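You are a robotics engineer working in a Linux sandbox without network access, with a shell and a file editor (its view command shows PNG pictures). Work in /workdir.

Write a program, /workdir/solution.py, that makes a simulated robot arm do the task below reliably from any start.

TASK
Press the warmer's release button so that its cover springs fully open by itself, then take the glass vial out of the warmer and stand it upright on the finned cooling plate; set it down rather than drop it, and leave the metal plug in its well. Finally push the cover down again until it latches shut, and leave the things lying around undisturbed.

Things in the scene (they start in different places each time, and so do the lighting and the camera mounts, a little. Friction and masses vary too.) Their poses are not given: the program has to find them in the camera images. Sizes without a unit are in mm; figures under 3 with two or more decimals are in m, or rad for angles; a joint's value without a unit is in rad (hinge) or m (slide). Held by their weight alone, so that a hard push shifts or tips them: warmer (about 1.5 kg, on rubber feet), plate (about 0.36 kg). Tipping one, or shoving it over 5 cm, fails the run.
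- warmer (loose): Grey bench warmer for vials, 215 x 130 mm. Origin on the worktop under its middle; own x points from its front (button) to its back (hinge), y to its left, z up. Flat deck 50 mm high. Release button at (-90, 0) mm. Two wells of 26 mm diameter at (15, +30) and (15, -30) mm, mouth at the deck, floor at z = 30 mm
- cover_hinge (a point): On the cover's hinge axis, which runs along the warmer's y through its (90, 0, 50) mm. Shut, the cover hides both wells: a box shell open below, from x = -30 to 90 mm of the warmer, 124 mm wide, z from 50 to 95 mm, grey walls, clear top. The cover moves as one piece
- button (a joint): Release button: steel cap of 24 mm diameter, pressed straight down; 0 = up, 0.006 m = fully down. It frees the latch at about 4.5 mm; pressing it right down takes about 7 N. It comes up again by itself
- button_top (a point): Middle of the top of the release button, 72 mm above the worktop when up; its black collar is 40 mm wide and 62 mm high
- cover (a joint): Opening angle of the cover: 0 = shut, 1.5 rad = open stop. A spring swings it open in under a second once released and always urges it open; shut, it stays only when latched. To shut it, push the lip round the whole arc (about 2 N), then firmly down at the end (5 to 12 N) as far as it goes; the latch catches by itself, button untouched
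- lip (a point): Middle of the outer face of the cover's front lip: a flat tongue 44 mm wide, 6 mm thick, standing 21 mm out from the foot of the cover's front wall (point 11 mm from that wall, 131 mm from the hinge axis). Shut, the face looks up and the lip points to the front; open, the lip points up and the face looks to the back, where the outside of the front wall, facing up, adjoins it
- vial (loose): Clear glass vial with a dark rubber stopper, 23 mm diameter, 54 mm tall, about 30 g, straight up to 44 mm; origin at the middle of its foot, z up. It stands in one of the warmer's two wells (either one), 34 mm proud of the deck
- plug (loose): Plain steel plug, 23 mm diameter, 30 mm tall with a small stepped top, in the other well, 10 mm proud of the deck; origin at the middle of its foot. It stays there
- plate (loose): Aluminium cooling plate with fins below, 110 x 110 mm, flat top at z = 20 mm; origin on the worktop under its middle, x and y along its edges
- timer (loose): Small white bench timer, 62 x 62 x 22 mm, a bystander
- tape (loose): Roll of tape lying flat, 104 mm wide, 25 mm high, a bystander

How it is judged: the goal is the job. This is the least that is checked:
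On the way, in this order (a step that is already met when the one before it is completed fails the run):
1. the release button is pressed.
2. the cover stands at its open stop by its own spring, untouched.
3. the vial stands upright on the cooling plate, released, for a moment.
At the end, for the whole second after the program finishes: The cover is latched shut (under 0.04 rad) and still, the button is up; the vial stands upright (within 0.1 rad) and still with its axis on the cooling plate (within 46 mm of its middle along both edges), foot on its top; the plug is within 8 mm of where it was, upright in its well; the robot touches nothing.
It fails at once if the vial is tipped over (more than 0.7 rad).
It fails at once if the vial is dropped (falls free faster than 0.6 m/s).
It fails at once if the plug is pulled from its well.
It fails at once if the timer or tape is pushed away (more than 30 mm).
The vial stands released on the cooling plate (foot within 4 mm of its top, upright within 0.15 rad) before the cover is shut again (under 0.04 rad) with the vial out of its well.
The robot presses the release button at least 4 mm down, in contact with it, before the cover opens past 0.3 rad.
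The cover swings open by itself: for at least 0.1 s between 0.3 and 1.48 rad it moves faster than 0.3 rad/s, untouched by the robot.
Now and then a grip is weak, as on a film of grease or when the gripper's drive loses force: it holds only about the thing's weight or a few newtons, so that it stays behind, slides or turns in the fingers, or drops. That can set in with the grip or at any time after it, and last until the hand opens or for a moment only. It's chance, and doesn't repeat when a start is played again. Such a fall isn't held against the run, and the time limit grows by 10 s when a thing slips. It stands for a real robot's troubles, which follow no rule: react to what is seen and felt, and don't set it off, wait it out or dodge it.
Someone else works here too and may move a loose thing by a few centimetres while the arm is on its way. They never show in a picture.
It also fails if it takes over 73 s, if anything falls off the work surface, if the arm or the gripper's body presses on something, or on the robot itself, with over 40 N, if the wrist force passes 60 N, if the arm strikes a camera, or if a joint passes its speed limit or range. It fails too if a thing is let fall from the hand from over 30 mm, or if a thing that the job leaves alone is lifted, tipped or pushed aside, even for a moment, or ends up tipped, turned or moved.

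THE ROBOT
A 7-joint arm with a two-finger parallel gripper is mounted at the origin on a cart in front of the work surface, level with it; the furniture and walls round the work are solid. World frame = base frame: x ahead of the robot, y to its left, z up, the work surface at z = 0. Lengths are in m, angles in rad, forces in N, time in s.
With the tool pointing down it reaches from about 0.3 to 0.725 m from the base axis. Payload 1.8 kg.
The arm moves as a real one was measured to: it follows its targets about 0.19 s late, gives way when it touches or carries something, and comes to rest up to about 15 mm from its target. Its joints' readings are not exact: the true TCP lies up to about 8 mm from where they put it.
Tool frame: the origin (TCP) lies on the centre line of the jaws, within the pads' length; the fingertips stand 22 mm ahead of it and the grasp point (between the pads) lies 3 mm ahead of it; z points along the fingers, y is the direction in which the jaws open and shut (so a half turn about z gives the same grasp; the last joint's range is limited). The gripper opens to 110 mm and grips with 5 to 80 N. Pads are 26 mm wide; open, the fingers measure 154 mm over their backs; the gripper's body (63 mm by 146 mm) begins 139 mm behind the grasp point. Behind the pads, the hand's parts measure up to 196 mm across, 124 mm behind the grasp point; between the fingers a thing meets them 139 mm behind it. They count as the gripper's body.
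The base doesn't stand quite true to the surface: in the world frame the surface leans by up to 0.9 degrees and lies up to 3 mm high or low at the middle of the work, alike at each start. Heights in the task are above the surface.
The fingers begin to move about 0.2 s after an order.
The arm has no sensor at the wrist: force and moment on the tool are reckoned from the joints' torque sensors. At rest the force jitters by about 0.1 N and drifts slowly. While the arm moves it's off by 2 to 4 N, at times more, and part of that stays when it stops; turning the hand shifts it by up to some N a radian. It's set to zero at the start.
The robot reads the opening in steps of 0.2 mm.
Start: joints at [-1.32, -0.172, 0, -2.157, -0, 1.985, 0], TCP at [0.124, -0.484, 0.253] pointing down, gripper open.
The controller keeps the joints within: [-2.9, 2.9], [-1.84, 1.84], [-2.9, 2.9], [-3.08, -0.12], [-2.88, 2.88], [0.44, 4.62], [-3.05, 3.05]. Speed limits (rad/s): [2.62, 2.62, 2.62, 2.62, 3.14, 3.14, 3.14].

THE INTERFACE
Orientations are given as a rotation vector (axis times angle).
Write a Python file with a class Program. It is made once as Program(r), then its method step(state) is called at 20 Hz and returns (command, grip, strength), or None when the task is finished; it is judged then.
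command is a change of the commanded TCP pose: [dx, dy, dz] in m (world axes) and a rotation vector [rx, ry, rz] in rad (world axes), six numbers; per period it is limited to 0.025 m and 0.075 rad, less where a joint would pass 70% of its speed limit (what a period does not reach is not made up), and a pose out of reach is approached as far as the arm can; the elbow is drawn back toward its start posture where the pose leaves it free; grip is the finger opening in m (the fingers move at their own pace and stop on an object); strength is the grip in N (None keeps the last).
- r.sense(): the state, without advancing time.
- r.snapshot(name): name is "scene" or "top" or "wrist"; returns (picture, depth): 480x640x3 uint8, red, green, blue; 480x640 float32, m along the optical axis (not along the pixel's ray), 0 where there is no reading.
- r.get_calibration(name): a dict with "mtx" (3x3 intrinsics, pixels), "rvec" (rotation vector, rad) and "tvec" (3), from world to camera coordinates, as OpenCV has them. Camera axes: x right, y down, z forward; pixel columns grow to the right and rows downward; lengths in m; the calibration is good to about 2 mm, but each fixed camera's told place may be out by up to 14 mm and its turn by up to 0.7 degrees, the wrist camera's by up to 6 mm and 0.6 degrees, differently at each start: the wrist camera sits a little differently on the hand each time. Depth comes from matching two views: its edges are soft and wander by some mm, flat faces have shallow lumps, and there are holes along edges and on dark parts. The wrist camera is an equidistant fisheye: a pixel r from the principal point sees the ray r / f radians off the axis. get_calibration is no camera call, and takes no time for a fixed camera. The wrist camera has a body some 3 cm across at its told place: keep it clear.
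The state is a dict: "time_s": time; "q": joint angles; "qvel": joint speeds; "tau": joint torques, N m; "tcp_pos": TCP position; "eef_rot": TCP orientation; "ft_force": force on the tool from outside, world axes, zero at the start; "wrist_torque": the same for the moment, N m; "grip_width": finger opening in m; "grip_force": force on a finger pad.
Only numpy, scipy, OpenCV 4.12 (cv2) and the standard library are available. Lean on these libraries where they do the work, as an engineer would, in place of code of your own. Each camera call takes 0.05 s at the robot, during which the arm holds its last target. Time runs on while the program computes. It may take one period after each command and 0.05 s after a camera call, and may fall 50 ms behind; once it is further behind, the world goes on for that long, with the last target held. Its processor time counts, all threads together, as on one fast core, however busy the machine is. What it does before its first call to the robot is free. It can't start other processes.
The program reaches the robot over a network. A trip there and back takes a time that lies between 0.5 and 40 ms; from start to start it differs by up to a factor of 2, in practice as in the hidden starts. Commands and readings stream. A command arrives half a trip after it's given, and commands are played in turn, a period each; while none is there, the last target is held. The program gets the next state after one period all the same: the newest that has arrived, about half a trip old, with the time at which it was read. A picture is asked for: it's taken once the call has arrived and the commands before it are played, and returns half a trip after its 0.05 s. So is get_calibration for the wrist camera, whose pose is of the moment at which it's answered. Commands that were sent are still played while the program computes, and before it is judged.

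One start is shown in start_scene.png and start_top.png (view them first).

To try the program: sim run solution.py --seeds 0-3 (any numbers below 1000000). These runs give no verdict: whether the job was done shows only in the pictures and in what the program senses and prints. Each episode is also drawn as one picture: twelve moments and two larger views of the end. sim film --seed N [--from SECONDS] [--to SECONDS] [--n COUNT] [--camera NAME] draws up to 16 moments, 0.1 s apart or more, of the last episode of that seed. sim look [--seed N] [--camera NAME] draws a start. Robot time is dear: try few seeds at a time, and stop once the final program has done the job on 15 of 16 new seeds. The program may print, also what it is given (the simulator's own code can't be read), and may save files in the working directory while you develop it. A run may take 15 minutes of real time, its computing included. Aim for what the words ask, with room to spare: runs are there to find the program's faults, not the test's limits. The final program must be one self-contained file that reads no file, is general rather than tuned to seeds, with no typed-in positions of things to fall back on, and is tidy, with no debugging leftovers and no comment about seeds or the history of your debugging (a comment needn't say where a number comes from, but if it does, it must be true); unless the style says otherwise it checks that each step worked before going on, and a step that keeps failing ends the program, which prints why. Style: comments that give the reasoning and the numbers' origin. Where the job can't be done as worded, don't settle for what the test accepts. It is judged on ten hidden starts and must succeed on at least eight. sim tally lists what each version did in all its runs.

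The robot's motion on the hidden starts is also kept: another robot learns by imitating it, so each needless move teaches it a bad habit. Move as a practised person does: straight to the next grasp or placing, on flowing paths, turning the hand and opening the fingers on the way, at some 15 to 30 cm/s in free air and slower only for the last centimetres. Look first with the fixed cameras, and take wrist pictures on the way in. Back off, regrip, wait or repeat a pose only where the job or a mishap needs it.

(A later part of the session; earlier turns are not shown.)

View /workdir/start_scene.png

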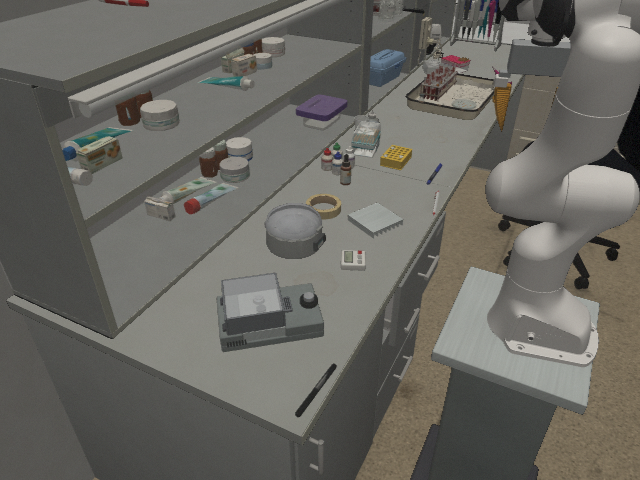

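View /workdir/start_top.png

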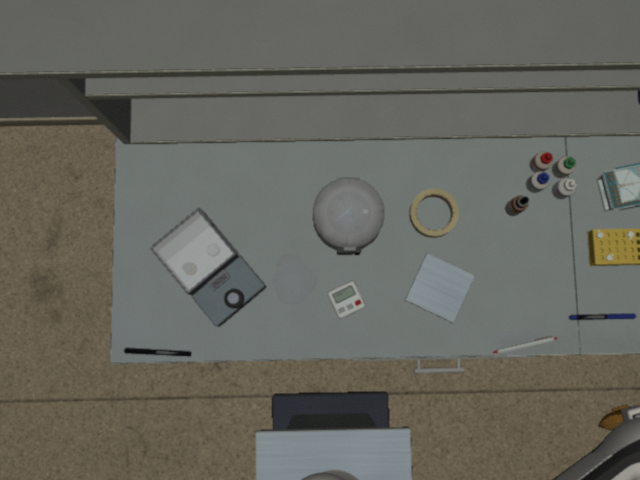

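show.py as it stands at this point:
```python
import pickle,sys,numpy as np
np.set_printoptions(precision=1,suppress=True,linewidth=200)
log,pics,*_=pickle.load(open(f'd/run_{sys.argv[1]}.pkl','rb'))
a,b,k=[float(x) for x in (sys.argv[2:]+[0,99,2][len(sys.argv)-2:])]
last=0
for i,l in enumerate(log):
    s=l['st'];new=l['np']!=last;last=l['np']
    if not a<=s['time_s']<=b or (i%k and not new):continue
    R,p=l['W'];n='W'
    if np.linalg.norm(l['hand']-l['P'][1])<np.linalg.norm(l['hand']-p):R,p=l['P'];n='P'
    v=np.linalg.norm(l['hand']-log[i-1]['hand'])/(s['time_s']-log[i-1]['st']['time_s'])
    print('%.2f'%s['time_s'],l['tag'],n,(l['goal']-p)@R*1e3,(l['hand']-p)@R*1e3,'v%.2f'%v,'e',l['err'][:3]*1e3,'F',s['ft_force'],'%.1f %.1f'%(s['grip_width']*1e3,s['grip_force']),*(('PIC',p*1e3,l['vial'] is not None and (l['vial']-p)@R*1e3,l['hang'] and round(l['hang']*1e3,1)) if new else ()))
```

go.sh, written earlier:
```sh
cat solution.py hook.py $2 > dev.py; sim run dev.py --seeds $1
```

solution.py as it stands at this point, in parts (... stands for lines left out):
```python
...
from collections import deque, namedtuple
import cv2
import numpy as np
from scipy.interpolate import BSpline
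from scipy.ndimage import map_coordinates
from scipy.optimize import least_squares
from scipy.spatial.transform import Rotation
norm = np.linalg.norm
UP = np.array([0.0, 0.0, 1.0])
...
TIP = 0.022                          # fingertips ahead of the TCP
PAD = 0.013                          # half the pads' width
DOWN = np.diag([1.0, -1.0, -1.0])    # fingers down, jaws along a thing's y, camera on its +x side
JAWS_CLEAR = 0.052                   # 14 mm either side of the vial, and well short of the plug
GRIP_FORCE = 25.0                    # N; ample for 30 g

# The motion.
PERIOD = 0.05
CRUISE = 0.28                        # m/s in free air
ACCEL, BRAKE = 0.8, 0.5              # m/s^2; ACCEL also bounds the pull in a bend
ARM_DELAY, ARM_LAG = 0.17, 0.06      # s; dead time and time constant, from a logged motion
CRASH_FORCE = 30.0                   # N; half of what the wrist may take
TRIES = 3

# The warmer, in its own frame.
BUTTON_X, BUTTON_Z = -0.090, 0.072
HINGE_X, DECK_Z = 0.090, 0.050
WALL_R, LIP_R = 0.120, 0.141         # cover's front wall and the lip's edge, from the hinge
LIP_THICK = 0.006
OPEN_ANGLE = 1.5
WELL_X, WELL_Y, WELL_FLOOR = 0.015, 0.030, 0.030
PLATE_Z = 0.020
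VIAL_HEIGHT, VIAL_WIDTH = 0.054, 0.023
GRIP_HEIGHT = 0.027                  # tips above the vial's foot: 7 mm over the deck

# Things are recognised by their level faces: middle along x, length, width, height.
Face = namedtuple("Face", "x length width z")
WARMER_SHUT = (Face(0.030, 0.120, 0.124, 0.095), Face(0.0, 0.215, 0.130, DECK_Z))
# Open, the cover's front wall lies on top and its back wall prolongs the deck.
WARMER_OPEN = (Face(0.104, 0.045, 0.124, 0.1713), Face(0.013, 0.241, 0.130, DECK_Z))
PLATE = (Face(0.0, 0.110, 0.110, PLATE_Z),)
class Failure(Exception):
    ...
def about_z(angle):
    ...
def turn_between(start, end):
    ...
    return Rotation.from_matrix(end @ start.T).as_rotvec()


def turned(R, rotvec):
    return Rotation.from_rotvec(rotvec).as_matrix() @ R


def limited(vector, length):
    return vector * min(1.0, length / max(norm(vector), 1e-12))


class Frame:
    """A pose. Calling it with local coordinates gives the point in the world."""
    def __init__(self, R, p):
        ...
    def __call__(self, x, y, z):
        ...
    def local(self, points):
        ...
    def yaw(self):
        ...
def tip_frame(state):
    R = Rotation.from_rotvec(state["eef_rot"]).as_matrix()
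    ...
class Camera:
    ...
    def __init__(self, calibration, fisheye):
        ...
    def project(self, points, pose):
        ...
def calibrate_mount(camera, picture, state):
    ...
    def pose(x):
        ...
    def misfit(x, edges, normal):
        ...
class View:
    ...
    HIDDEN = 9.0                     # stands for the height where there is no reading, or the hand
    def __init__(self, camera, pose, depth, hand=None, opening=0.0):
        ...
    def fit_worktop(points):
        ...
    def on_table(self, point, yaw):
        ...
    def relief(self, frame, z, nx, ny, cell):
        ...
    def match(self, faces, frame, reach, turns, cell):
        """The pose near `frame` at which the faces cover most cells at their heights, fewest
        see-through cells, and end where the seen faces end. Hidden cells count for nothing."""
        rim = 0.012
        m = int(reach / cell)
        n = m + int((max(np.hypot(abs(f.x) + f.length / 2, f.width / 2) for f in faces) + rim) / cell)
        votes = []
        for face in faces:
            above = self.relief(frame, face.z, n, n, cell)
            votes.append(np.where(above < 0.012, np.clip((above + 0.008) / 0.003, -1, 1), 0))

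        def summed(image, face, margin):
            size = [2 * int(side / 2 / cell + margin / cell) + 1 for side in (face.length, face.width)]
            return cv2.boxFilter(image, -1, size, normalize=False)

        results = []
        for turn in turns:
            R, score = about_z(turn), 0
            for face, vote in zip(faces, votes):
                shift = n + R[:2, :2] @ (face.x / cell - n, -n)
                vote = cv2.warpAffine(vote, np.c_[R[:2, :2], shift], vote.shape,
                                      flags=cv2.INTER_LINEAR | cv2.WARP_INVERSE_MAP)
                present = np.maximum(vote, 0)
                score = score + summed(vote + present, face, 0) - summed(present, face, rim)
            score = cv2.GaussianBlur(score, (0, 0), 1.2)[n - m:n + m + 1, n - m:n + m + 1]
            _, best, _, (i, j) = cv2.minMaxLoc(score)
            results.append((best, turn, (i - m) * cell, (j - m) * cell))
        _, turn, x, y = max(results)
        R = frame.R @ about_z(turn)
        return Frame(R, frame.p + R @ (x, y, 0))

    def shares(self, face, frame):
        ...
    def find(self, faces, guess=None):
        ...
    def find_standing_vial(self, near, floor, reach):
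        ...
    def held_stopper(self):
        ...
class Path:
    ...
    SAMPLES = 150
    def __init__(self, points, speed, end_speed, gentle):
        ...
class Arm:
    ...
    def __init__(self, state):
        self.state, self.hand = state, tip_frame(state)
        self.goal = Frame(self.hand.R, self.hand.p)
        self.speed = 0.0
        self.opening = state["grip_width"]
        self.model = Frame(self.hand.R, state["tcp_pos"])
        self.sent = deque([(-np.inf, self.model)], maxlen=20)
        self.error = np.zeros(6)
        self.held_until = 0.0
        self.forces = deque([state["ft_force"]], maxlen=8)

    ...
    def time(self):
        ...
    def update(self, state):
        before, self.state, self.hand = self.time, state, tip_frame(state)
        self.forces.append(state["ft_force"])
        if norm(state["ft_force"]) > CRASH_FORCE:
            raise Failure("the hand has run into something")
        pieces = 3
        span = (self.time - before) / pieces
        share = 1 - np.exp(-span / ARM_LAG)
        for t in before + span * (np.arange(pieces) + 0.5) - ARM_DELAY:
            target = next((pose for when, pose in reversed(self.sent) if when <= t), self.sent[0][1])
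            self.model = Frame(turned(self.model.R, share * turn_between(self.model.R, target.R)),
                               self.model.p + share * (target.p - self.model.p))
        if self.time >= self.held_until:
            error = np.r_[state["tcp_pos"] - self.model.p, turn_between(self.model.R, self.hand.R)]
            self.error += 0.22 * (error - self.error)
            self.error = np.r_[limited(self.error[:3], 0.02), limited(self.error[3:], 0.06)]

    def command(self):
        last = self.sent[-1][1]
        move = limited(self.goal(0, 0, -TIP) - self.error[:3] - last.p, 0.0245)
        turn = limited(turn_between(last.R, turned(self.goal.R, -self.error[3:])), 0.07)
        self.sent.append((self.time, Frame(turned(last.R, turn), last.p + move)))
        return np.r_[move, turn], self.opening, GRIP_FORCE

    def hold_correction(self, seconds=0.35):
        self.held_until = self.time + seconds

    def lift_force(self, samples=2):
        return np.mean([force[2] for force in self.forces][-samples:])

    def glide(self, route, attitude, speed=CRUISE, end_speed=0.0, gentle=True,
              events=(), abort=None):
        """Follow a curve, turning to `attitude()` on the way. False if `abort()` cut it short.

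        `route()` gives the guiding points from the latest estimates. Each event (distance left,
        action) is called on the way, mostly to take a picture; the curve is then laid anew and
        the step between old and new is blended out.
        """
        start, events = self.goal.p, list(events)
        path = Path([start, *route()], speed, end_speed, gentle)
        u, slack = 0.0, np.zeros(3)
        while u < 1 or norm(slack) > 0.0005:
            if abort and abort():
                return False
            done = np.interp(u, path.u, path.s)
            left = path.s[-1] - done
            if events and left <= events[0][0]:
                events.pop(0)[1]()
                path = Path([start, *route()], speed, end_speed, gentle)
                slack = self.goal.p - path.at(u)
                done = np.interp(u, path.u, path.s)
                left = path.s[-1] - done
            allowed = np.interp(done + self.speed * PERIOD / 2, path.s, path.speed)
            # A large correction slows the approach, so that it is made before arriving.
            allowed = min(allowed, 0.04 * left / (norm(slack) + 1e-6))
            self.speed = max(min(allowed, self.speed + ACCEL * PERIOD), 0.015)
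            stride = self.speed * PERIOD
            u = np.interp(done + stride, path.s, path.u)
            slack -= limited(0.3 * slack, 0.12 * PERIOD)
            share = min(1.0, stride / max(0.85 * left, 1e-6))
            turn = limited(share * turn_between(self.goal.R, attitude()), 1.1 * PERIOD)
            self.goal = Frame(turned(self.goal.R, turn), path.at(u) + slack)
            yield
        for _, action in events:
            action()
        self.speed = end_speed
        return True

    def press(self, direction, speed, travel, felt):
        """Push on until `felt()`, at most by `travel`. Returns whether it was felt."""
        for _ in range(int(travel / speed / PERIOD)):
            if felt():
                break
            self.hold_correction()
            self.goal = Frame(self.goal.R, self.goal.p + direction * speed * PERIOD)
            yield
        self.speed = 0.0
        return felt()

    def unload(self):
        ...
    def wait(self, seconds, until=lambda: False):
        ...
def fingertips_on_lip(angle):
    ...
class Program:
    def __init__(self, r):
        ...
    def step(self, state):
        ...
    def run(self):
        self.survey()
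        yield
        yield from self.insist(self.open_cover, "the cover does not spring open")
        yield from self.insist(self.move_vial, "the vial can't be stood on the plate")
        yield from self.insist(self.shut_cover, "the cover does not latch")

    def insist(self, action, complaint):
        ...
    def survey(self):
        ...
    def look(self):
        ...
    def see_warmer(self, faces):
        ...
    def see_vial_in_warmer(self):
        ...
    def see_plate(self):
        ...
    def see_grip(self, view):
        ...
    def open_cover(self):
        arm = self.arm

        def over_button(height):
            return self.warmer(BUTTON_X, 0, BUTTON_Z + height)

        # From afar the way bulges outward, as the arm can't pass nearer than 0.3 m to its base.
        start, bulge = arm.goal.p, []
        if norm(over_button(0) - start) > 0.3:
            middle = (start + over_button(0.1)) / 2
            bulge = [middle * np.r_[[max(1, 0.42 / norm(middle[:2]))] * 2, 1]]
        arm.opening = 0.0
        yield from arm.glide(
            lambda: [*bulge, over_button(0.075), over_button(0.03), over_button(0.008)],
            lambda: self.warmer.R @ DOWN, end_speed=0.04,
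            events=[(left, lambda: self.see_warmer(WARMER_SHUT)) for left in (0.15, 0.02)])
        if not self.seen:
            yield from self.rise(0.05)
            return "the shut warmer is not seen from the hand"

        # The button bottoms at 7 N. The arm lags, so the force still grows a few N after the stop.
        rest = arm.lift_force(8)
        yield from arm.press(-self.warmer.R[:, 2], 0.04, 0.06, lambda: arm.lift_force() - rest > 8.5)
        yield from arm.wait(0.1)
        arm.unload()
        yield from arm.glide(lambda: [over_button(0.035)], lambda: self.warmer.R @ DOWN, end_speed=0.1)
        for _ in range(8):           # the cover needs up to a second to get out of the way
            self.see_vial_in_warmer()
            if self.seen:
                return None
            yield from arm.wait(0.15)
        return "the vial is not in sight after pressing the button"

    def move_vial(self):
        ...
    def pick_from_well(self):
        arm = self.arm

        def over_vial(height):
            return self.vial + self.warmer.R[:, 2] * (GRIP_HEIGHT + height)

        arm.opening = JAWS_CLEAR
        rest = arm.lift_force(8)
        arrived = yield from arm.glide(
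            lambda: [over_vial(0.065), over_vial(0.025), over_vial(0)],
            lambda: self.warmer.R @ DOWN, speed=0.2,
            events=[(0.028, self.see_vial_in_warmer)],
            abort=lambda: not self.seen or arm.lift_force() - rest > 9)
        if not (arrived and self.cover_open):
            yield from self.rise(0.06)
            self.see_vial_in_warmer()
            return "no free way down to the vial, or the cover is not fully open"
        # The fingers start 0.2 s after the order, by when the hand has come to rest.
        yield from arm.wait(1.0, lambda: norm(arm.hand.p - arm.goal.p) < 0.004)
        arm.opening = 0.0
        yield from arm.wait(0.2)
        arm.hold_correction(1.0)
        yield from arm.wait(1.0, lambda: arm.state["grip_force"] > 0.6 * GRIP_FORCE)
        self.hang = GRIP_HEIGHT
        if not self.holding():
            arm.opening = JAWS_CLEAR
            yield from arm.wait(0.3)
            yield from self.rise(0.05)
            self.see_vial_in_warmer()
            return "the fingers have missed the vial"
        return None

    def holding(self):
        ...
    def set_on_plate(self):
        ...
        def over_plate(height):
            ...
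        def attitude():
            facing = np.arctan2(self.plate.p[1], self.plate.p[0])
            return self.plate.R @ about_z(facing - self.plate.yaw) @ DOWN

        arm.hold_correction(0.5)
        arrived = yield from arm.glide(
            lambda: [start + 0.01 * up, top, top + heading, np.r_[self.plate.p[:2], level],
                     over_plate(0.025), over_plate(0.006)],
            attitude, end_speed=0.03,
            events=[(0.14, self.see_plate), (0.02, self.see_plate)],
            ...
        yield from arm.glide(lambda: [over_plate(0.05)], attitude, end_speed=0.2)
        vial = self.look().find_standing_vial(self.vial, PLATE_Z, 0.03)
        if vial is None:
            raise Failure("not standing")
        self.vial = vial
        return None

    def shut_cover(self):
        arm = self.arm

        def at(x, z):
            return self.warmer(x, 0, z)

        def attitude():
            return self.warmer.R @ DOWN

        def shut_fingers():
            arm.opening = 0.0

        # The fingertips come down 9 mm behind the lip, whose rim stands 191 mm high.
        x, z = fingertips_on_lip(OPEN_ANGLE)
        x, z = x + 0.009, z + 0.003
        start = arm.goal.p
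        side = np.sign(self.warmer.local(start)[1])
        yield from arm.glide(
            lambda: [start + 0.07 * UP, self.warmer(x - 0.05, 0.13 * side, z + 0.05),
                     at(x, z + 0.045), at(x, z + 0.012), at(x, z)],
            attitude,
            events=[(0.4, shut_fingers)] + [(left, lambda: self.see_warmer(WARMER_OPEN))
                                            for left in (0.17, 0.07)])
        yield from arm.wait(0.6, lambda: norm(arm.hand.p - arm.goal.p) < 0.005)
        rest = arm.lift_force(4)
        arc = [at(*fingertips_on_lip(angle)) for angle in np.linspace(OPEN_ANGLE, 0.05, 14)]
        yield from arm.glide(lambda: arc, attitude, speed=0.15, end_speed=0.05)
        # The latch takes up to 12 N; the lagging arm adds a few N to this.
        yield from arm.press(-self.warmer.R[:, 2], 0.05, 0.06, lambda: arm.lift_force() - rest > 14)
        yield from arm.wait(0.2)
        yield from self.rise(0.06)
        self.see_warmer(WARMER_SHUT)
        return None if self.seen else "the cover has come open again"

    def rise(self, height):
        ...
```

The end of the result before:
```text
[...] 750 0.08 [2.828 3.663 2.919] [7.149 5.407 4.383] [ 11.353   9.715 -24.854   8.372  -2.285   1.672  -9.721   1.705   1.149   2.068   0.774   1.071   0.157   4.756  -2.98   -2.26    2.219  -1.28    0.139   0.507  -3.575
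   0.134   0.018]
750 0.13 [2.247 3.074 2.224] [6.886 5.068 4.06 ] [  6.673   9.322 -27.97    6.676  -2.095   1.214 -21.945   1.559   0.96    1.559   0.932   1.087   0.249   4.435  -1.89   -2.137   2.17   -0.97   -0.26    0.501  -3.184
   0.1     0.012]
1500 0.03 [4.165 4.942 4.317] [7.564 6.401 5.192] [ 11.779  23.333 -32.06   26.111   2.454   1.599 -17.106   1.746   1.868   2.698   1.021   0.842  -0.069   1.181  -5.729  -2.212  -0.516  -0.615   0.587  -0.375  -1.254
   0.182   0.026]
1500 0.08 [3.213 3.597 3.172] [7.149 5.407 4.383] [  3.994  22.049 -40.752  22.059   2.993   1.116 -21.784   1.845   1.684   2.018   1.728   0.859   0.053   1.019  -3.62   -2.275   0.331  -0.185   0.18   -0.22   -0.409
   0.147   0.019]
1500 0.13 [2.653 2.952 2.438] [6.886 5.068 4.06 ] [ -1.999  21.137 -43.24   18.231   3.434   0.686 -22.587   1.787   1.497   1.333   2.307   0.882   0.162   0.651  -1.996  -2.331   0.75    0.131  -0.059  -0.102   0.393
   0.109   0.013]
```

```bash
cd /workdir; cat > fit3.py <<'E'
import pickle,numpy as np,sys
from scipy.spatial.transform import Rotation as Ro
from scipy.signal import lfilter
import cv2
np.set_printoptions(precision=3,suppress=True,linewidth=170)
A=[];B=[];M=[];TG=[]
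for n in sys.argv[1:]:
    log=pickle.load(open(f'd/run_{n}.pkl','rb'))[0]
    t=np.array([l['st']['time_s'] for l in log]);S=[l['st'] for l in log]
    bad=np.array([('press' in l['tag']) for l in log]);bad=np.convolve(bad,np.ones(16))[:len(t)]>0
    c=np.array([l['goal']-l['err'][:3] for l in log])+[0,0,.022];x=np.array([s['tcp_pos'] for s in S])
    tt=np.arange(0,t[-1],.01);u=c[np.searchsorted(t,tt,'right')-1];a=np.exp(-.01/.06);y=lfilter([1-a],[1,-a],u-u[0],axis=0)+u[0]
    m=np.array([np.interp(t-.17,tt,y[:,k]) for k in range(3)]).T
    v=np.gradient(m,t,axis=0);th=np.arctan2(x[:,1],x[:,0])
    cyl=lambda w:np.c_[w[:,0]*np.cos(th)+w[:,1]*np.sin(th),-w[:,0]*np.sin(th)+w[:,1]*np.cos(th),w[:,2]]
    v=cyl(v);d=cyl(x-m)
    if n==sys.argv[2]:
        img=np.full((900,1800,3),255,'u1');q=np.array([s['q'] for s in S])
        for k in range(3):
            cv2.line(img,(0,150+300*k),(1800,150+300*k),(0,0,0))
            for w,col in((d*7e3,(0,0,255)),(v*400,(255,0,0))):cv2.polylines(img,[np.c_[t*85,150+300*k-w[:,k]].astype('i4')],0,col,2)
            cv2.polylines(img,[np.c_[t*85,150+300*k-q[:,(2,4,6)[k]]*300].astype('i4')],0,(0,150,0),1)
        cv2.imwrite('m.png',img)
    h=np.zeros_like(v)
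    for i in range(1,len(t)):h[i]=np.clip(h[i-1]+v[i]*.05/.004,-1,1)
    A.append(np.c_[v,np.tanh(v/.03),h,np.gradient(v,t,axis=0),np.ones(len(t))]);B.append(d);M.append(~bad)
A,B,M=np.vstack(A),np.vstack(B),np.concatenate(M)
def ev(r):
    e=lfilter([.22],[1,-.78],r,axis=0);return (r[5:]-e[:-5])[M[5:]].std(0)*1e3
print(B[M].std(0)*1e3,ev(B))
for nm,cols in(('v',[0,1,2]),('tanh',[3,4,5]),('h',[6,7,8]),('v+t',range(6)),('v+h',[0,1,2,6,7,8]),('all',range(12))):
    cols=list(cols)+[12];w=np.linalg.lstsq(A[M][:,cols],B[M],rcond=None)[0];r=B-A[:,cols]@w
    print(nm,r[M].std(0)*1e3,ev(r));print(w.T*1e3)
E
python3 fit3.py 1337 1339 1340 1344
```

View /workdir/m.png

```text
[7.752 4.379 4.326] [5.597 3.27  4.931]
v [3.61  3.889 2.089] [3.475 3.333 3.556]
[[-83.251  -2.845  26.355   1.956]
 [  9.119  10.77    4.841   0.05 ]
 [ 22.001   3.075 -54.297  -2.403]]
tanh [4.144 3.944 2.691] [4.531 3.373 4.027]
[[-8.386 -0.704  1.99   2.263]
 [ 0.991  2.049  0.431  0.268]
 [ 2.356  0.064 -4.07  -2.733]]
h [4.245 3.881 3.13 ] [4.559 3.249 4.431]
[[-6.974 -0.382  0.282  1.975]
 [ 1.121  1.703  0.284  0.288]
 [ 2.124  0.237 -2.47  -2.492]]
v+t [3.171 3.881 2.039] [3.459 3.295 3.484]
[[-77.095   7.161 -18.818  -1.061  -2.031   4.499   2.498]
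 [  2.807  11.225   6.006   0.764  -0.162  -0.02    0.059]
 [ 30.086   7.303 -45.018  -0.821  -0.971  -0.952  -2.573]]
v+h [2.783 3.712 2.083] [2.937 3.21  3.552]
[[-65.998  -0.342 -12.924  -2.791  -0.113   2.824   2.335]
 [ -4.436   8.036  17.926   1.71    0.52   -0.627  -0.005]
 [ 21.972   1.962 -52.598   0.029   0.233  -0.134  -2.408]]
all [2.313 3.584 1.928] [2.519 3.277 3.461]
[[-72.872   4.199 -13.269   1.15   -2.358   1.338  -2.811   0.873   1.747   6.055   0.23   -2.887   2.31 ]
 [  1.296  13.333   3.924  -0.969  -1.531   2.289   2.031   0.926  -1.33   -2.875   0.558   1.163   0.201]
 [ 30.128   7.992 -47.799  -1.139  -1.722  -1.046   0.225   0.687   0.396  -1.195   1.431  -1.174  -2.584]]
```

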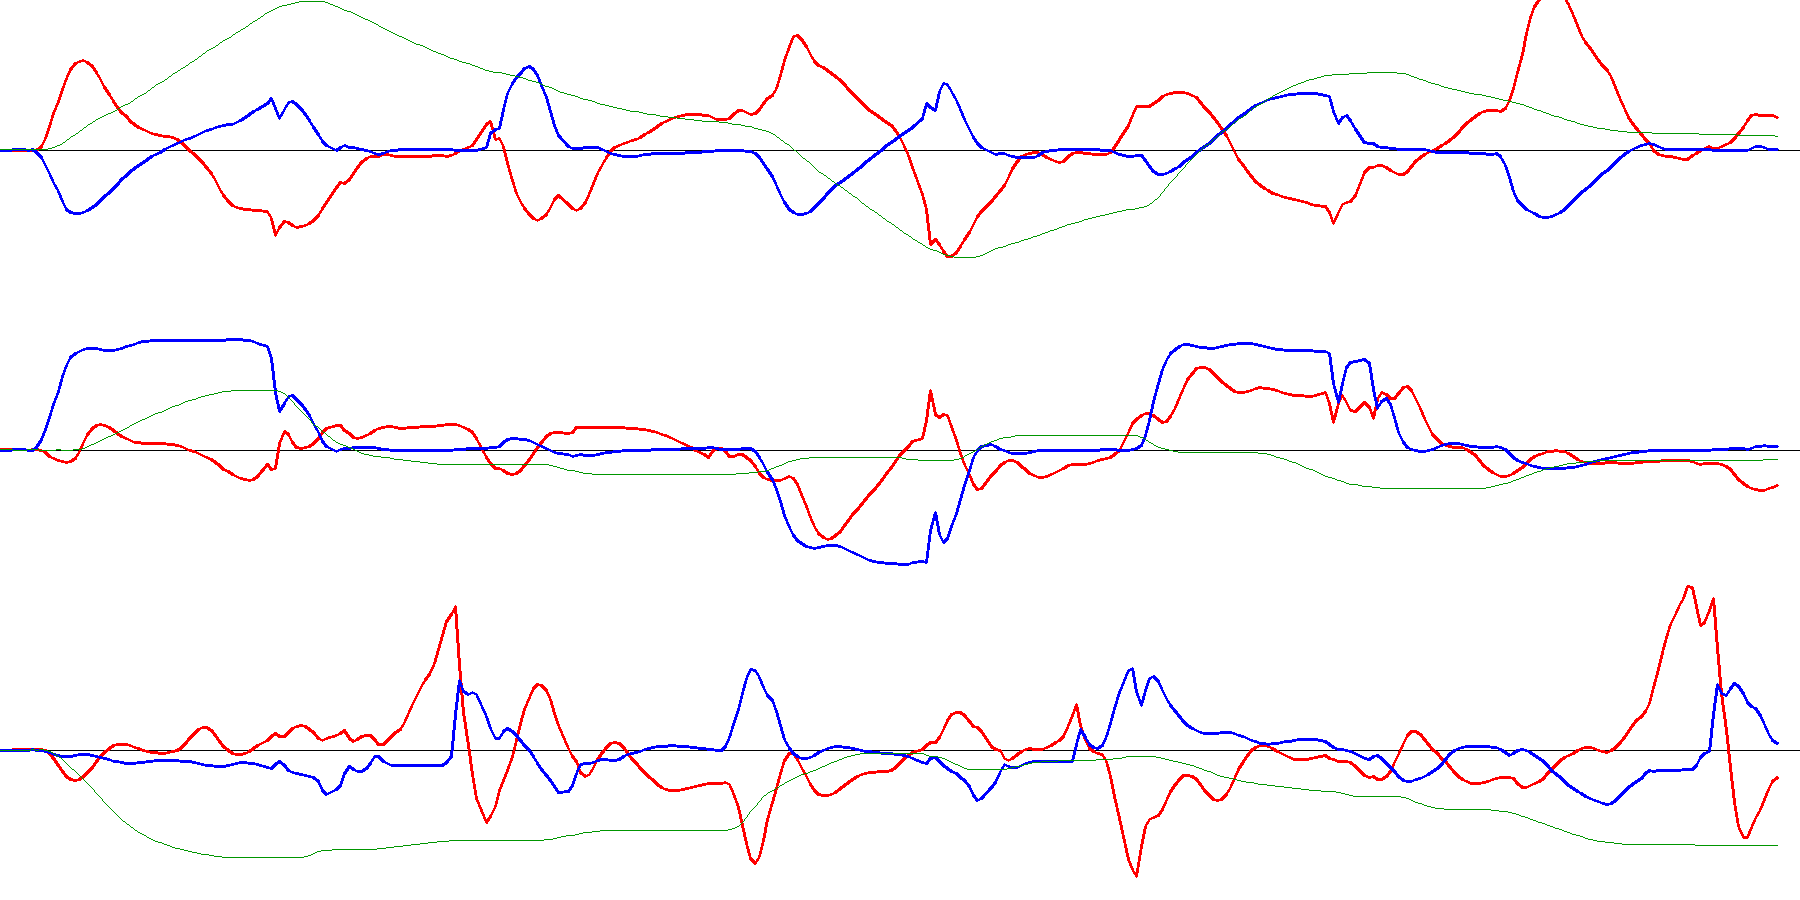

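```bash
cd /workdir; cat > off.py <<'E'
import pickle,sys,numpy as np
np.set_printoptions(precision=1,suppress=True,linewidth=200)
src=open('solution.py').read()
for tol in('0.008) / 0.003','0.004) / 0.002'):
  ns={};exec(src.replace('0.008) / 0.003',tol),ns);globals().update(ns)
  for n in sys.argv[1:]:
    log,pics,ct,cw=pickle.load(open(f'd/run_{n}.pkl','rb'));cam=Camera(cw,True);W=Frame(*log[-1]['W']);o=[]
    for nm,t,im,d,ps in pics:
        if ps is None:continue
        v=View(cam,Frame(*ps[:2]),d,Frame(*ps[2:]))
        if np.linalg.norm(v.hand.p[:2]-W.p[:2])>.25:continue
        f=v.find(WARMER_SHUT,W) or v.find(WARMER_OPEN,W)
        if f:o.append(W.local(f(-.05,0,.056))*1e3-[-50,0,56])
    print(tol,n,*o)
E
python3 off.py 1339 1340 1344
```

```text
0.008) / 0.003 1339 [-7.6 -0.6 -0.9] [0.1 1.7 0.2] [-0.1  0.5  0.7] [-2.6 -5.1 -1.3] [ 0.  -6.8 -0.9] [ 0. -0. -0.]
0.008) / 0.003 1340 [-4.9 -3.1 -1.1] [0.1 0.  0.3] [ 1.2 -1.1 -0.8] [-1.1 -7.1 -2.1] [ 1.2 -6.8 -1.8] [ 0. -0.  0.]
0.008) / 0.003 1344 [-7.6 -2.7 -0.6] [0.1 1.2 0.2] [ 1.1 -1.2  0.8] [-1.1 -5.1 -1. ] [ 1.5 -6.  -0.7] [ 0.  -0.5  0. ]
0.004) / 0.002 1339 [-6.4 -0.6 -0.9] [0.1 1.7 0.2] [-0.1  0.5  0.7] [-2.6 -5.6 -1.3] [ 0.  -6.8 -0.9] [-1.2 -0.  -0. ]
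0.004) / 0.002 1340 [-3.7 -1.9 -1.1] [0.1 0.  0.3] [ 1.2 -1.1 -0.8] [-1.5 -7.1 -2.1] [ 1.2 -6.8 -1.8] [ 0. -0.  0.]
0.004) / 0.002 1344 [-6.4 -2.7 -0.6] [1.3 1.2 0.2] [ 1.1 -1.2  0.8] [-1.1 -5.6 -1. ] [ 1.5 -6.  -0.7] [ 0.  -0.5  0. ]
```

```bash
cd /workdir; python3 - <<'E'
s=open('solution.py').read()
def rep(a,b):
    global s
    assert s.count(a)==1,a
    s=s.replace(a,b)
rep("""CRASH_FORCE = 30.0                   # N; half of what the wrist may take
""","""# s; further lag per speed outward, sideways and upward, fitted to logged motions
EXTRA_LAG = np.array([[0.080, 0.0, -0.025], [0.0, 0.0, 0.0], [-0.022, 0.0, 0.050]])
CRASH_FORCE = 45.0                   # N; the wrist may take 60, and the reading can be 15 off
""")
rep("""        self.speed = 0.0
        self.opening""","""        self.speed, self.velocity, self.lead = 0.0, np.zeros(3), np.zeros(3)
        self.opening""")
rep("""        pieces = 3
""","""        pieces, was = 3, self.model.p
""")
rep("""            error = np.r_[state["tcp_pos"] - self.model.p, turn_between(self.model.R, self.hand.R)]
""","""            behind = self.extra_lag((self.model.p - was) / max(self.time - before, PERIOD))
            error = np.r_[state["tcp_pos"] + behind - self.model.p,
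                          turn_between(self.model.R, self.hand.R)]
""")
rep("""    def command(self):
        last = self.sent[-1][1]
        move = limited(self.goal(0, 0, -TIP) - self.error[:3] - last.p, 0.0245)
""","""    def extra_lag(self, velocity):
        outward = about_z(np.arctan2(self.hand.p[1], self.hand.p[0]))
        return outward @ EXTRA_LAG @ outward.T @ velocity

    def command(self):
        last = self.sent[-1][1]
        self.lead += 0.6 * (self.extra_lag(self.velocity) - self.lead)
        self.velocity = np.zeros(3)  # unless the next period's motion sets it again
        move = limited(self.goal(0, 0, -TIP) + self.lead - self.error[:3] - last.p, 0.0245)
""")
rep("""        u, slack = 0.0, np.zeros(3)
        while u < 1 or norm(slack) > 0.0005:""","""        u, slack, due = 0.0, np.zeros(3), False
        while u < 1 or norm(slack) > 0.001:""")
rep("""            if events and left <= events[0][0]:
                events.pop(0)[1]()
""","""            was_due = due
            if due:
                events.pop(0)[1]()
""")
rep("""            stride = self.speed * PERIOD
""","""            # A picture halts the commands for a period; the strides around it make up for that.
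            due = bool(events) and left <= events[0][0]
            stride = self.speed * PERIOD * (1.5 if due or was_due else 1)
""")
rep("""            self.goal = Frame(turned(self.goal.R, turn), path.at(u) + slack)
""","""            self.goal = Frame(turned(self.goal.R, turn), path.at(u) + slack)
            self.velocity = limited(path.at(u, 1), self.speed)
""")
rep("""            self.goal = Frame(self.goal.R, self.goal.p + direction * speed * PERIOD)
""","""            self.velocity = direction * speed
            self.goal = Frame(self.goal.R, self.goal.p + self.velocity * PERIOD)
""")
rep("limited(path.at(u, 1), self.speed)","unit(path.at(u, 1)) * self.speed")
rep("""def limited(""","""def unit(vector):
    return vector / max(norm(vector), 1e-12)


def limited(""")
rep("for left in (0.15, 0.02)]","for left in (0.11, 0.025)]")
rep("(0.14, self.see_plate), (0.02, self.see_plate)","(0.12, self.see_plate), (0.025, self.see_plate)")
rep("events=[(0.028, self.see_vial_in_warmer)]","events=[(0.033, self.see_vial_in_warmer)]")
rep("""        yield from arm.wait(1.0, lambda: norm(arm.hand.p - arm.goal.p) < 0.004)
""","""        yield from arm.wait(0.6, lambda: arm.within(0.007, 0.003, 0.007))
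""")
rep("""        yield from arm.wait(0.6, lambda: norm(arm.hand.p - arm.goal.p) < 0.005)
""","""        yield from arm.wait(0.6, lambda: arm.within(0.01, 0.01, 0.008))
""")
rep("""    def lift_force(""","""    def within(self, x, y, z):
        \"\"\"Whether the fingertips are this near their goal along the hand's axes.\"\"\"
        return (abs(self.goal.local(self.hand.p)) < (x, y, z)).all()

    def lift_force(""")
rep("GRIP_HEIGHT = 0.027                  # tips above the vial's foot: 7 mm","GRIP_HEIGHT = 0.028                  # tips above the vial's foot: 8 mm")
rep("""            events=[(0.4, shut_fingers)] + [(left, lambda: self.see_warmer(WARMER_OPEN))
                                            for left in (0.17, 0.07)])""","""            events=[(left, lambda: self.see_warmer(WARMER_OPEN)) for left in (0.085,)],
            abort=shut_fingers)""")
rep("""            arm.opening = 0.0

        # The fingertips come""","""            if norm(arm.hand.p - self.vial) > 0.12:
                arm.opening = 0.0

        # The fingertips come""")
rep("""        # The latch takes up to 12 N; the lagging arm adds a few N to this.
        yield from arm.press(-self.warmer.R[:, 2], 0.05, 0.06, lambda: arm.lift_force() - rest > 14)
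        yield from arm.wait(0.2)
""","""
        # The latch resists some 14 mm short of shut (measured), then snaps through. So the push
        # ends on force once the lip is down, or else at twice the 12 N that the latch may take.
        def home():
            down = self.warmer.local(arm.hand.p)[2] < DECK_Z + LIP_THICK + 0.004
            return arm.lift_force() - rest > (8 if down else 24)

        yield from arm.press(-self.warmer.R[:, 2], 0.04, 0.07, home)
        yield from arm.wait(0.1)
""")
open('solution.py','w').write(s)
E
cat > summ.py <<'E'
import pickle,sys,numpy as np
np.set_printoptions(precision=1,suppress=True,linewidth=200)
for n in sys.argv[1:]:
    log,pics,*_=pickle.load(open(f'd/run_{n}.pkl','rb'));o=[n]
    loc=lambda l,k='W':(l['hand']-l[k][1])@l[k][0]*1e3
    def last(tag):
        L=[l for l in log if l['tag'].endswith(tag)];return L[-1] if L else None
    l=last('open_cover/press');o+=['btn',loc(l)] if l else []
    l=last('pick_from_well/wait') or last('grip/wait');o+=['vial',(l['hand']-l['vial'])@l['W'][0]*1e3] if l else []
    l=last('set_on_plate/press');o+=['plate',loc(l,'P'),round(l['hang']*1e3,1)] if l else []
    L=[l for l in log if l['tag'].startswith('shut_cover') and l['op']==0 and l['st']['grip_force']>.2]
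    if L:
        p=np.array([loc(l) for l in L]);o+=['lip0',p[0],'minx',p[:,0].min().round(1),'end',p[p[:,2].argmin()]]
    print(*o)
E
bash go.sh 4-9 | tee out.txt | grep -v drawn; python3 summ.py $(awk '/ log /{print $2}' out.txt)
```

```text
seed 4: ran (19.43 s, 0.1 s of it while the program computed)
  peaks (forces smoothed over 0.04 s; joint_speed as a share of its limit): {'wrist_N': 24.98, 'joint_speed': 0.28}
  printed:
    Done: the vial stands on the plate and the cover is latched.
    log 1582
seed 5: ran (19.16 s, 0.11 s of it while the program computed)
  peaks (forces smoothed over 0.04 s; joint_speed as a share of its limit): {'wrist_N': 36.63, 'joint_speed': 0.29}
  printed:
    Stopped at 17.8 s: the hand has run into something.
    log 1587
seed 6: ran (19.34 s, 0.11 s of it while the program computed)
  peaks (forces smoothed over 0.04 s; joint_speed as a share of its limit): {'wrist_N': 31.8, 'joint_speed': 0.26}
  printed:
    Done: the vial stands on the plate and the cover is latched.
    log 1585
seed 7: ran (20.33 s, 0.12 s of it while the program computed)
  peaks (forces smoothed over 0.04 s; joint_speed as a share of its limit): {'wrist_N': 23.8, 'joint_speed': 0.29}
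  printed:
    Done: the vial stands on the plate and the cover is latched.
    log 1583
seed 8: stopped at 9.03 s: the arm or the gripper's body pressed on something with over 40 N (arm wrist2 on bench_lamp_c0) (9.03 s, 0.1 s of it while the program computed)
  peaks (forces smoothed over 0.04 s; joint_speed as a share of its limit): {'wrist_N': 16.01, 'joint_speed': 0.28}
seed 9: ran (19.22 s, 0.1 s of it while the program computed)
  peaks (forces smoothed over 0.04 s; joint_speed as a share of its limit): {'wrist_N': 22.64, 'joint_speed': 0.25}; upsets: ['plate was moved 22 mm at 8.7 s']
  printed:
    Done: the vial stands on the plate and the cover is latched.
    log 1618
6 run
1582 btn [-88.9   1.2  66.2] vial [ 1.9 -0.7 29.1] plate [ 1.8 -0.2 47.9] 29.8 lip0 [ 97.3  -1.7 176.9] minx -53.8 end [-53.4   0.5  51.3]
1587 btn [-88.8   0.6  67.2] vial [ 2.8  0.  30. ] plate [-2.5 -2.4 50.7] 30.4 lip0 [ 97.4  -1.8 176.9] minx -53.8 end [-52.8   0.1  53.5]
1585 btn [-88.4   1.1  68.3] vial [ 1.8  0.3 30. ] plate [-2.1  0.6 50.9] 30.5 lip0 [100.1  -1.8 177.5] minx -52.7 end [-51.6   0.9  52.5]
1583 btn [-87.8   1.4  69.3] vial [ 1.9 -0.7 29.8] plate [-0.   4.1 50.3] 30.3 lip0 [ 97.2  -2.4 177.2] minx -54.0 end [-53.5  -0.2  53.9]
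1618 btn [-89.8  -0.3  66.1] vial [ 2.5  0.  29.7] plate [-1.  -0.2 47.9] 30.5 lip0 [ 94.9  -2.1 177.3] minx -52.6 end [-51.8   0.2  50.8]
```

View /workdir/pics/film_19_8.png

```bash
cd /workdir; ls pics | grep _8; python3 show.py 1587 16.3 99 1 | cut -c1-170;python3 show.py 1585 16.3 18 1 | cut -c1-170; sim film --seed 8 --from 4.5 --to 9.1 --n 12
```

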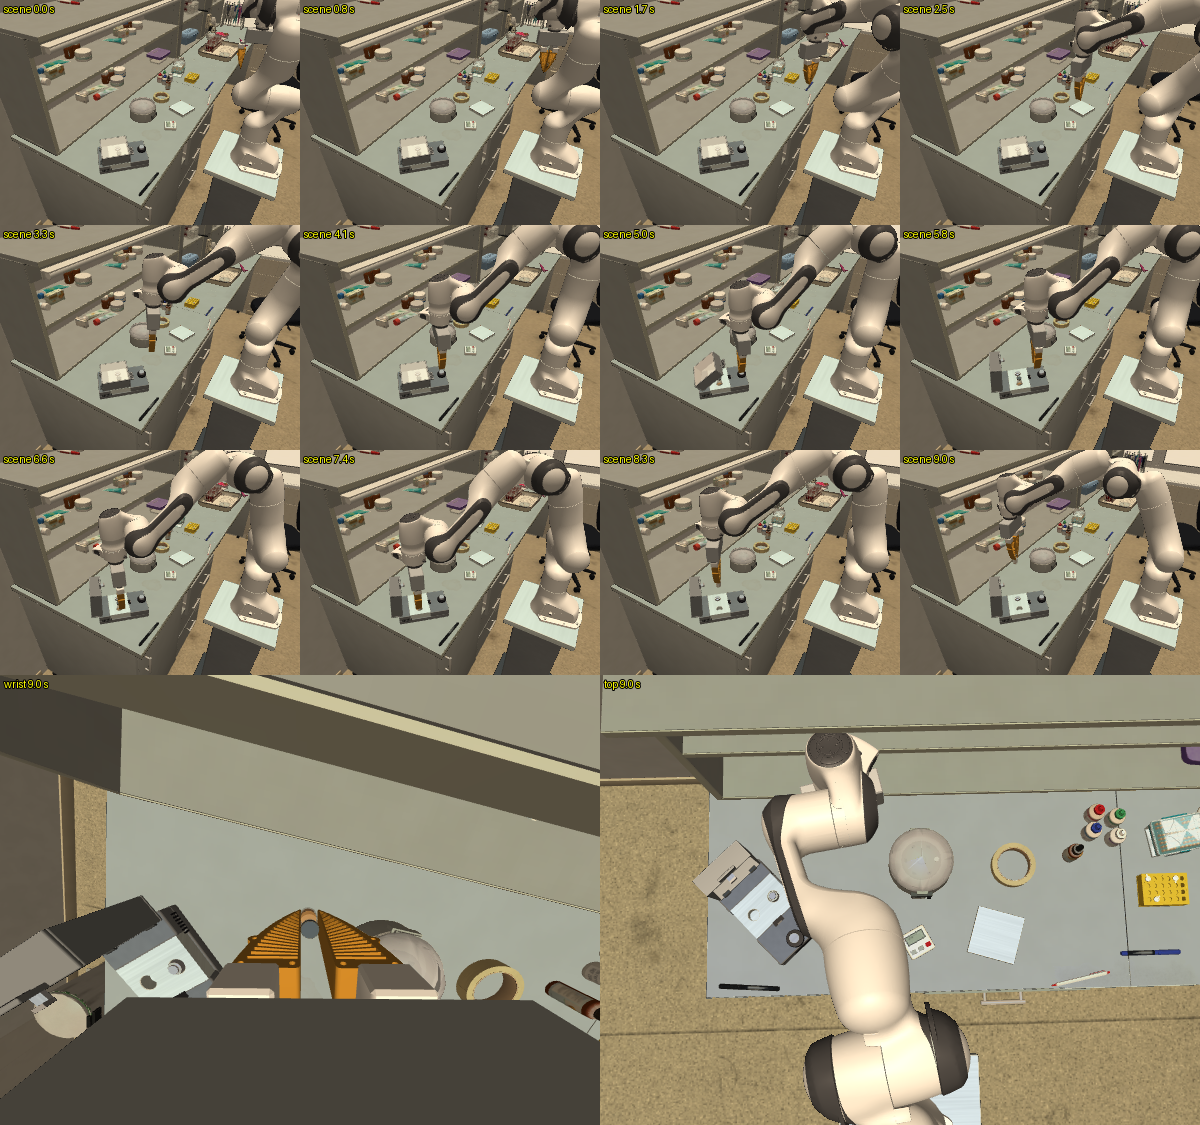

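```text
film_19_8.png
film_8_1.png
film_8_2.png
look_8.png
16.32 shut_cover/glide W [-47.   0.  77.] [-39.9  -1.4 102.7] v0.14 e [11.7  1.1 -4.9] F [ 0.  -5.8  2.2] 0.4 0.8
16.37 shut_cover/glide W [-47.8   0.   73.1] [-43.   -1.2  96.8] v0.13 e [11.6  0.9 -5. ] F [ 0.4 -5.2  0.2] 0.4 0.8
16.42 shut_cover/glide W [-48.4  -0.   69.7] [-45.9  -1.   91.7] v0.12 e [11.3  0.7 -4.8] F [ 0.2 -5.3  1.6] 0.4 0.7
16.47 shut_cover/glide W [-48.9   0.   66.6] [-48.4  -0.8  87.3] v0.10 e [10.9  0.3 -4.5] F [ 2.  -6.1  2. ] 0.4 0.7
16.52 shut_cover/glide W [-49.4   0.   63.9] [-50.5  -0.6  83.6] v0.08 e [10.3 -0.1 -4. ] F [ 0.3 -6.6  2.7] 0.4 0.7
16.57 shut_cover/glide W [-49.5   0.   63. ] [-52.   -0.5  80.5] v0.07 e [ 9.7 -0.5 -3.4] F [ 0.1 -3.4  1.9] 0.4 0.7
16.62 shut_cover/press W [-49.5   0.   61. ] [-53.1  -0.4  77.9] v0.06 e [ 9.1 -0.8 -2.6] F [-0.5 -4.5  1.9] 0.4 0.7
16.67 shut_cover/press W [-49.5   0.   59. ] [-53.7  -0.3  75.5] v0.05 e [ 9.1 -0.8 -2.6] F [-1.1 -3.9  3. ] 0.4 1.6
16.72 shut_cover/press W [-49.5   0.   57. ] [-53.4  -0.3  74. ] v0.03 e [ 9.1 -0.8 -2.6] F [-2.8 -6.3  8.5] 0.4 4.6
16.77 shut_cover/press W [-49.5   0.   55. ] [-53.4  -0.4  73.9] v0.00 e [ 9.1 -0.8 -2.6] F [-3.5 -8.  10.8] 0.4 4.3
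16.82 shut_cover/press W [-49.5   0.   53. ] [-53.3  -0.3  73.9] v0.00 e [ 9.1 -0.8 -2.6] F [-3.9 -7.8 10.4] 0.4 4.5
16.87 shut_cover/press W [-49.5   0.   51. ] [-53.3  -0.3  73.8] v0.00 e [ 9.1 -0.8 -2.6] F [-4.3 -7.9 11. ] 0.4 4.5
16.92 shut_cover/press W [-49.5   0.   49. ] [-53.3  -0.4  73.8] v0.00 e [ 9.1 -0.8 -2.6] F [-4.1 -7.6 11.5] 0.4 4.7
16.97 shut_cover/press W [-49.5   0.   47. ] [-53.4  -0.3  73.4] v0.01 e [ 9.1 -0.8 -2.6] F [-3.5 -7.3 10.5] 0.4 4.2
17.02 shut_cover/press W [-49.5   0.   45. ] [-53.4  -0.3  72.7] v0.01 e [ 9.1 -0.8 -2.6] F [-4.5 -8.  11.7] 0.4 5.1
17.07 shut_cover/press W [-49.5   0.   43. ] [-53.5  -0.3  71.8] v0.02 e [ 9.1 -0.8 -2.6] F [-5.6 -7.9 11.2] 0.4 5.6
17.12 shut_cover/press W [-49.5   0.   41. ] [-53.6  -0.3  70.9] v0.02 e [ 9.1 -0.8 -2.6] F [-5.2 -8.1 14.1] 0.4 6.3
17.17 shut_cover/press W [-49.5   0.   39. ] [-53.7  -0.3  70. ] v0.02 e [ 9.1 -0.8 -2.6] F [-3.9 -6.7 14. ] 0.4 6.1
17.22 shut_cover/press W [-49.5   0.   37. ] [-53.8  -0.3  69. ] v0.02 e [ 9.1 -0.8 -2.6] F [-3.9 -6.  13.3] 0.4 6.5
17.27 shut_cover/press W [-49.5   0.   35. ] [-53.8  -0.2  68.1] v0.02 e [ 9.1 -0.8 -2.6] F [-4.2 -7.1 16.4] 0.4 8.6
17.32 shut_cover/press W [-49.5   0.   33. ] [-53.8  -0.3  67.8] v0.01 e [ 9.1 -0.8 -2.6] F [-6.  -7.1 18.2] 0.4 9.1
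17.37 shut_cover/press W [-49.5   0.   31. ] [-53.8  -0.3  67.8] v0.00 e [ 9.1 -0.8 -2.6] F [-6.  -7.1 18.5] 0.4 9.1
17.42 shut_cover/press W [-49.5   0.   29. ] [-53.8  -0.2  67.6] v0.00 e [ 9.1 -0.8 -2.6] F [-6.7 -7.6 19.4] 0.4 9.6
17.47 shut_cover/press W [-49.5   0.   27. ] [-53.8  -0.2  67.4] v0.00 e [ 9.1 -0.8 -2.6] F [-6.9 -8.  20.3] 0.4 10.4
17.52 shut_cover/press W [-49.5   0.   25. ] [-53.7  -0.2  67.2] v0.00 e [ 9.1 -0.8 -2.6] F [-7.  -8.2 21.4] 0.4 11.2
17.57 shut_cover/press W [-49.5   0.   23. ] [-53.7  -0.2  67.1] v0.00 e [ 9.1 -0.8 -2.6] F [-7.1 -8.5 20.7] 0.4 10.5
17.62 shut_cover/press W [-49.5   0.   21. ] [-53.8  -0.2  66.4] v0.01 e [ 9.1 -0.8 -2.6] F [-1.9 -4.4  3.9] 0.4 0.1
17.67 shut_cover/press W [-49.5   0.   19. ] [-53.4   0.   62.1] v0.09 e [ 9.1 -0.8 -2.6] F [-1.6 -5.4  3.6] 0.4 0.0
17.72 shut_cover/wait W [-49.5   0.   19. ] [-53.2   0.3  55.4] v0.14 e [ 9.1 -0.8 -2.6] F [-4.4 -9.6 21.7] 0.4 12.0
17.77 shut_cover/wait W [-49.5   0.   19. ] [-52.8   0.1  53.5] v0.04 e [ 9.1 -0.8 -2.6] F [-15.2 -12.6  41.2] 0.4 21.9
16.30 shut_cover/press W [-49.5   0.   45. ] [-52.3   0.6  71.2] v0.01 e [ 7.9 -2.4 -2.6] F [-11.   -6.   11.4] 0.4 5.1
16.35 shut_cover/press W [-49.5   0.   43. ] [-52.4   0.6  70.5] v0.01 e [ 7.9 -2.4 -2.6] F [-12.   -5.5  12.8] 0.4 5.4
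16.40 shut_cover/press W [-49.5   0.   41. ] [-52.5   0.6  69.7] v0.02 e [ 7.9 -2.4 -2.6] F [-10.9  -6.1  12.9] 0.4 6.1
16.45 shut_cover/press W [-49.5   0.   39. ] [-52.5   0.6  68.8] v0.02 e [ 7.9 -2.4 -2.6] F [-10.9  -6.9  15.3] 0.4 6.7
16.50 shut_cover/press W [-49.5   0.   37. ] [-52.6   0.7  67.8] v0.02 e [ 7.9 -2.4 -2.6] F [-10.3  -5.8  13.1] 0.4 6.4
16.55 shut_cover/press W [-49.5   0.   35. ] [-52.7   0.7  66.8] v0.02 e [ 7.9 -2.4 -2.6] F [-11.9  -5.5  17. ] 0.4 8.5
16.60 shut_cover/press W [-49.5   0.   33. ] [-52.6   0.6  66.4] v0.01 e [ 7.9 -2.4 -2.6] F [-12.7  -5.3  18.1] 0.4 9.5
16.65 shut_cover/press W [-49.5   0.   31. ] [-52.6   0.7  66.4] v0.00 e [ 7.9 -2.4 -2.6] F [-12.5  -5.8  18.3] 0.4 9.3
16.70 shut_cover/press W [-49.5   0.   29. ] [-52.6   0.7  66.2] v0.00 e [ 7.9 -2.4 -2.6] F [-12.5  -6.2  19.2] 0.4 9.8
16.75 shut_cover/press W [-49.5   0.   27. ] [-52.7   0.7  65.9] v0.01 e [ 7.9 -2.4 -2.6] F [-12.4  -7.4  18.7] 0.4 9.2
16.80 shut_cover/press W [-49.5   0.   25. ] [-52.5   0.7  64.3] v0.03 e [ 7.9 -2.4 -2.6] F [-8.4 -5.8  3.9] 0.4 0.0
16.85 shut_cover/press W [-49.5   0.   23. ] [-52.3   1.1  59.2] v0.10 e [ 7.9 -2.4 -2.6] F [-7.9 -5.3  5.8] 0.4 1.5
16.90 shut_cover/wait W [-49.5   0.   23. ] [-51.9   1.2  53.5] v0.11 e [ 7.9 -2.4 -2.6] F [-13.3  -7.8  23.4] 0.4 13.3
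16.95 shut_cover/wait W [-49.5   0.   23. ] [-51.6   0.9  52.5] v0.02 e [ 7.9 -2.4 -2.6] F [-20.3  -7.9  35.3] 0.4 17.8
17.00 shut_cover/rise/glide W [-49.2  -0.6  55.8] [-51.4   1.   53.9] v0.03 e [ 7.9 -2.4 -2.6] F [-16.4  -8.5  22.8] 0.4 11.4
17.05 shut_cover/rise/glide W [-49.2  -0.6  59.8] [-51.5   1.   54.1] v0.01 e [ 7.9 -2.4 -2.6] F [-14.4  -8.   21.3] 0.4 10.9
17.10 shut_cover/rise/glide W [-49.2  -0.6  65.8] [-51.6   0.9  54.2] v0.00 e [ 7.9 -2.4 -2.6] F [-13.6  -7.1  20.7] 0.4 10.9
17.15 shut_cover/rise/glide W [-49.2  -0.6  73.8] [-51.6   0.9  55.2] v0.02 e [ 7.9 -2.4 -2.6] F [-12.5  -5.4  15.1] 0.4 8.3
17.20 shut_cover/rise/glide W [-49.2  -0.6  83.3] [-51.9   0.9  58. ] v0.06 e [ 7.9 -2.4 -2.6] F [-9.  -4.7  3.1] 0.4 2.4
17.25 shut_cover/rise/glide W [-49.2  -0.6  91.3] [-52.2   0.9  61.1] v0.06 e [ 7.9 -2.4 -2.6] F [-7.9 -4.  -1. ] 0.4 0.0
17.30 shut_cover/rise/glide W [-49.2  -0.6  98.1] [-52.8   0.9  64.4] v0.07 e [ 7.9 -2.4 -2.6] F [-8.7 -3.3 -2.5] 0.4 0.0
17.35 shut_cover/rise/glide W [-49.2  -0.6 103.7] [-53.9   0.9  68.7] v0.09 e [ 7.9 -2.4 -2.6] F [-6.5 -4.  -1.9] 0.4 0.0
17.40 shut_cover/rise/glide W [-49.2  -0.6 107.9] [-54.7   0.7  74.4] v0.12 e [ 7.9 -2.4 -2.6] F [-8.5 -5.  -0.8] 0.4 0.0
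17.45 shut_cover/rise/glide W [-49.2  -0.6 111. ] [-54.8   0.4  81.3] v0.14 e [ 6.4 -3.1 -2.4] F [-7.8 -4.5 -1.1] 0.4 0.0
17.50 shut_cover/rise/glide W [-49.2  -0.6 112.8] [-54.4   0.   88.8] v0.15 e [ 5.6 -3.5 -2.8] F [-6.9 -3.8 -0.3] 0.4 0.0
17.55 shut_cover/rise/glide W [-49.2  -0.6 113.5] [-53.6  -0.3  96.2] v0.15 e [ 5.4 -3.7 -3.2] F [-8.  -3.8 -0.8] 0.4 0.0
17.60 shut_cover/rise/glide W [-49.2  -0.6 113.8] [-52.7  -0.6 102.8] v0.13 e [ 5.6 -3.7 -3.4] F [-8.4 -3.1 -0.7] 0.4 0.0
17.65 shut_cover/rise/wait W [-49.2  -0.6 113.8] [-51.8  -0.9 108.1] v0.11 e [ 6.1 -3.6 -3.5] F [-8.4 -4.1  0.3] 0.4 0.0
17.70 shut_cover/rise/wait W [-49.2  -0.6 113.8] [-50.9  -1.  111.9] v0.08 e [ 6.5 -3.5 -3.5] F [-7.7 -3.9 -0.6] 0.4 0.0
17.75 shut_cover/rise/wait W [-49.2  -0.6 113.8] [-50.2  -0.9 114.2] v0.05 e [ 6.7 -3.5 -3.3] F [-8.4 -4.5  0.9] 0.4 0.0
17.80 shut_cover/rise/wait W [-49.2  -0.6 113.8] [-49.9  -0.8 115.1] v0.02 e [ 6.7 -3.5 -3.2] F [-6.9 -4.9 -0.5] 0.4 0.0
17.85 shut_cover/rise/wait W [-49.2  -0.6 113.8] [-50.2  -0.6 115.3] v0.01 e [ 6.5 -3.6 -3.1] F [-7.5 -3.9 -0.7] 0.4 0.0
17.90  W [-47.9  -7.3 112.5] [-49.6  -7.1 113.8] v0.02 e [ 6.1 -3.7 -3. ] F [-7.1 -4.4  0.5] 0.4 0.0 PIC [498.6 211.7   3.1] [-262.7 -336.1   17.6] 30.5
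picture: /workdir/pics/part_1_8.png
```

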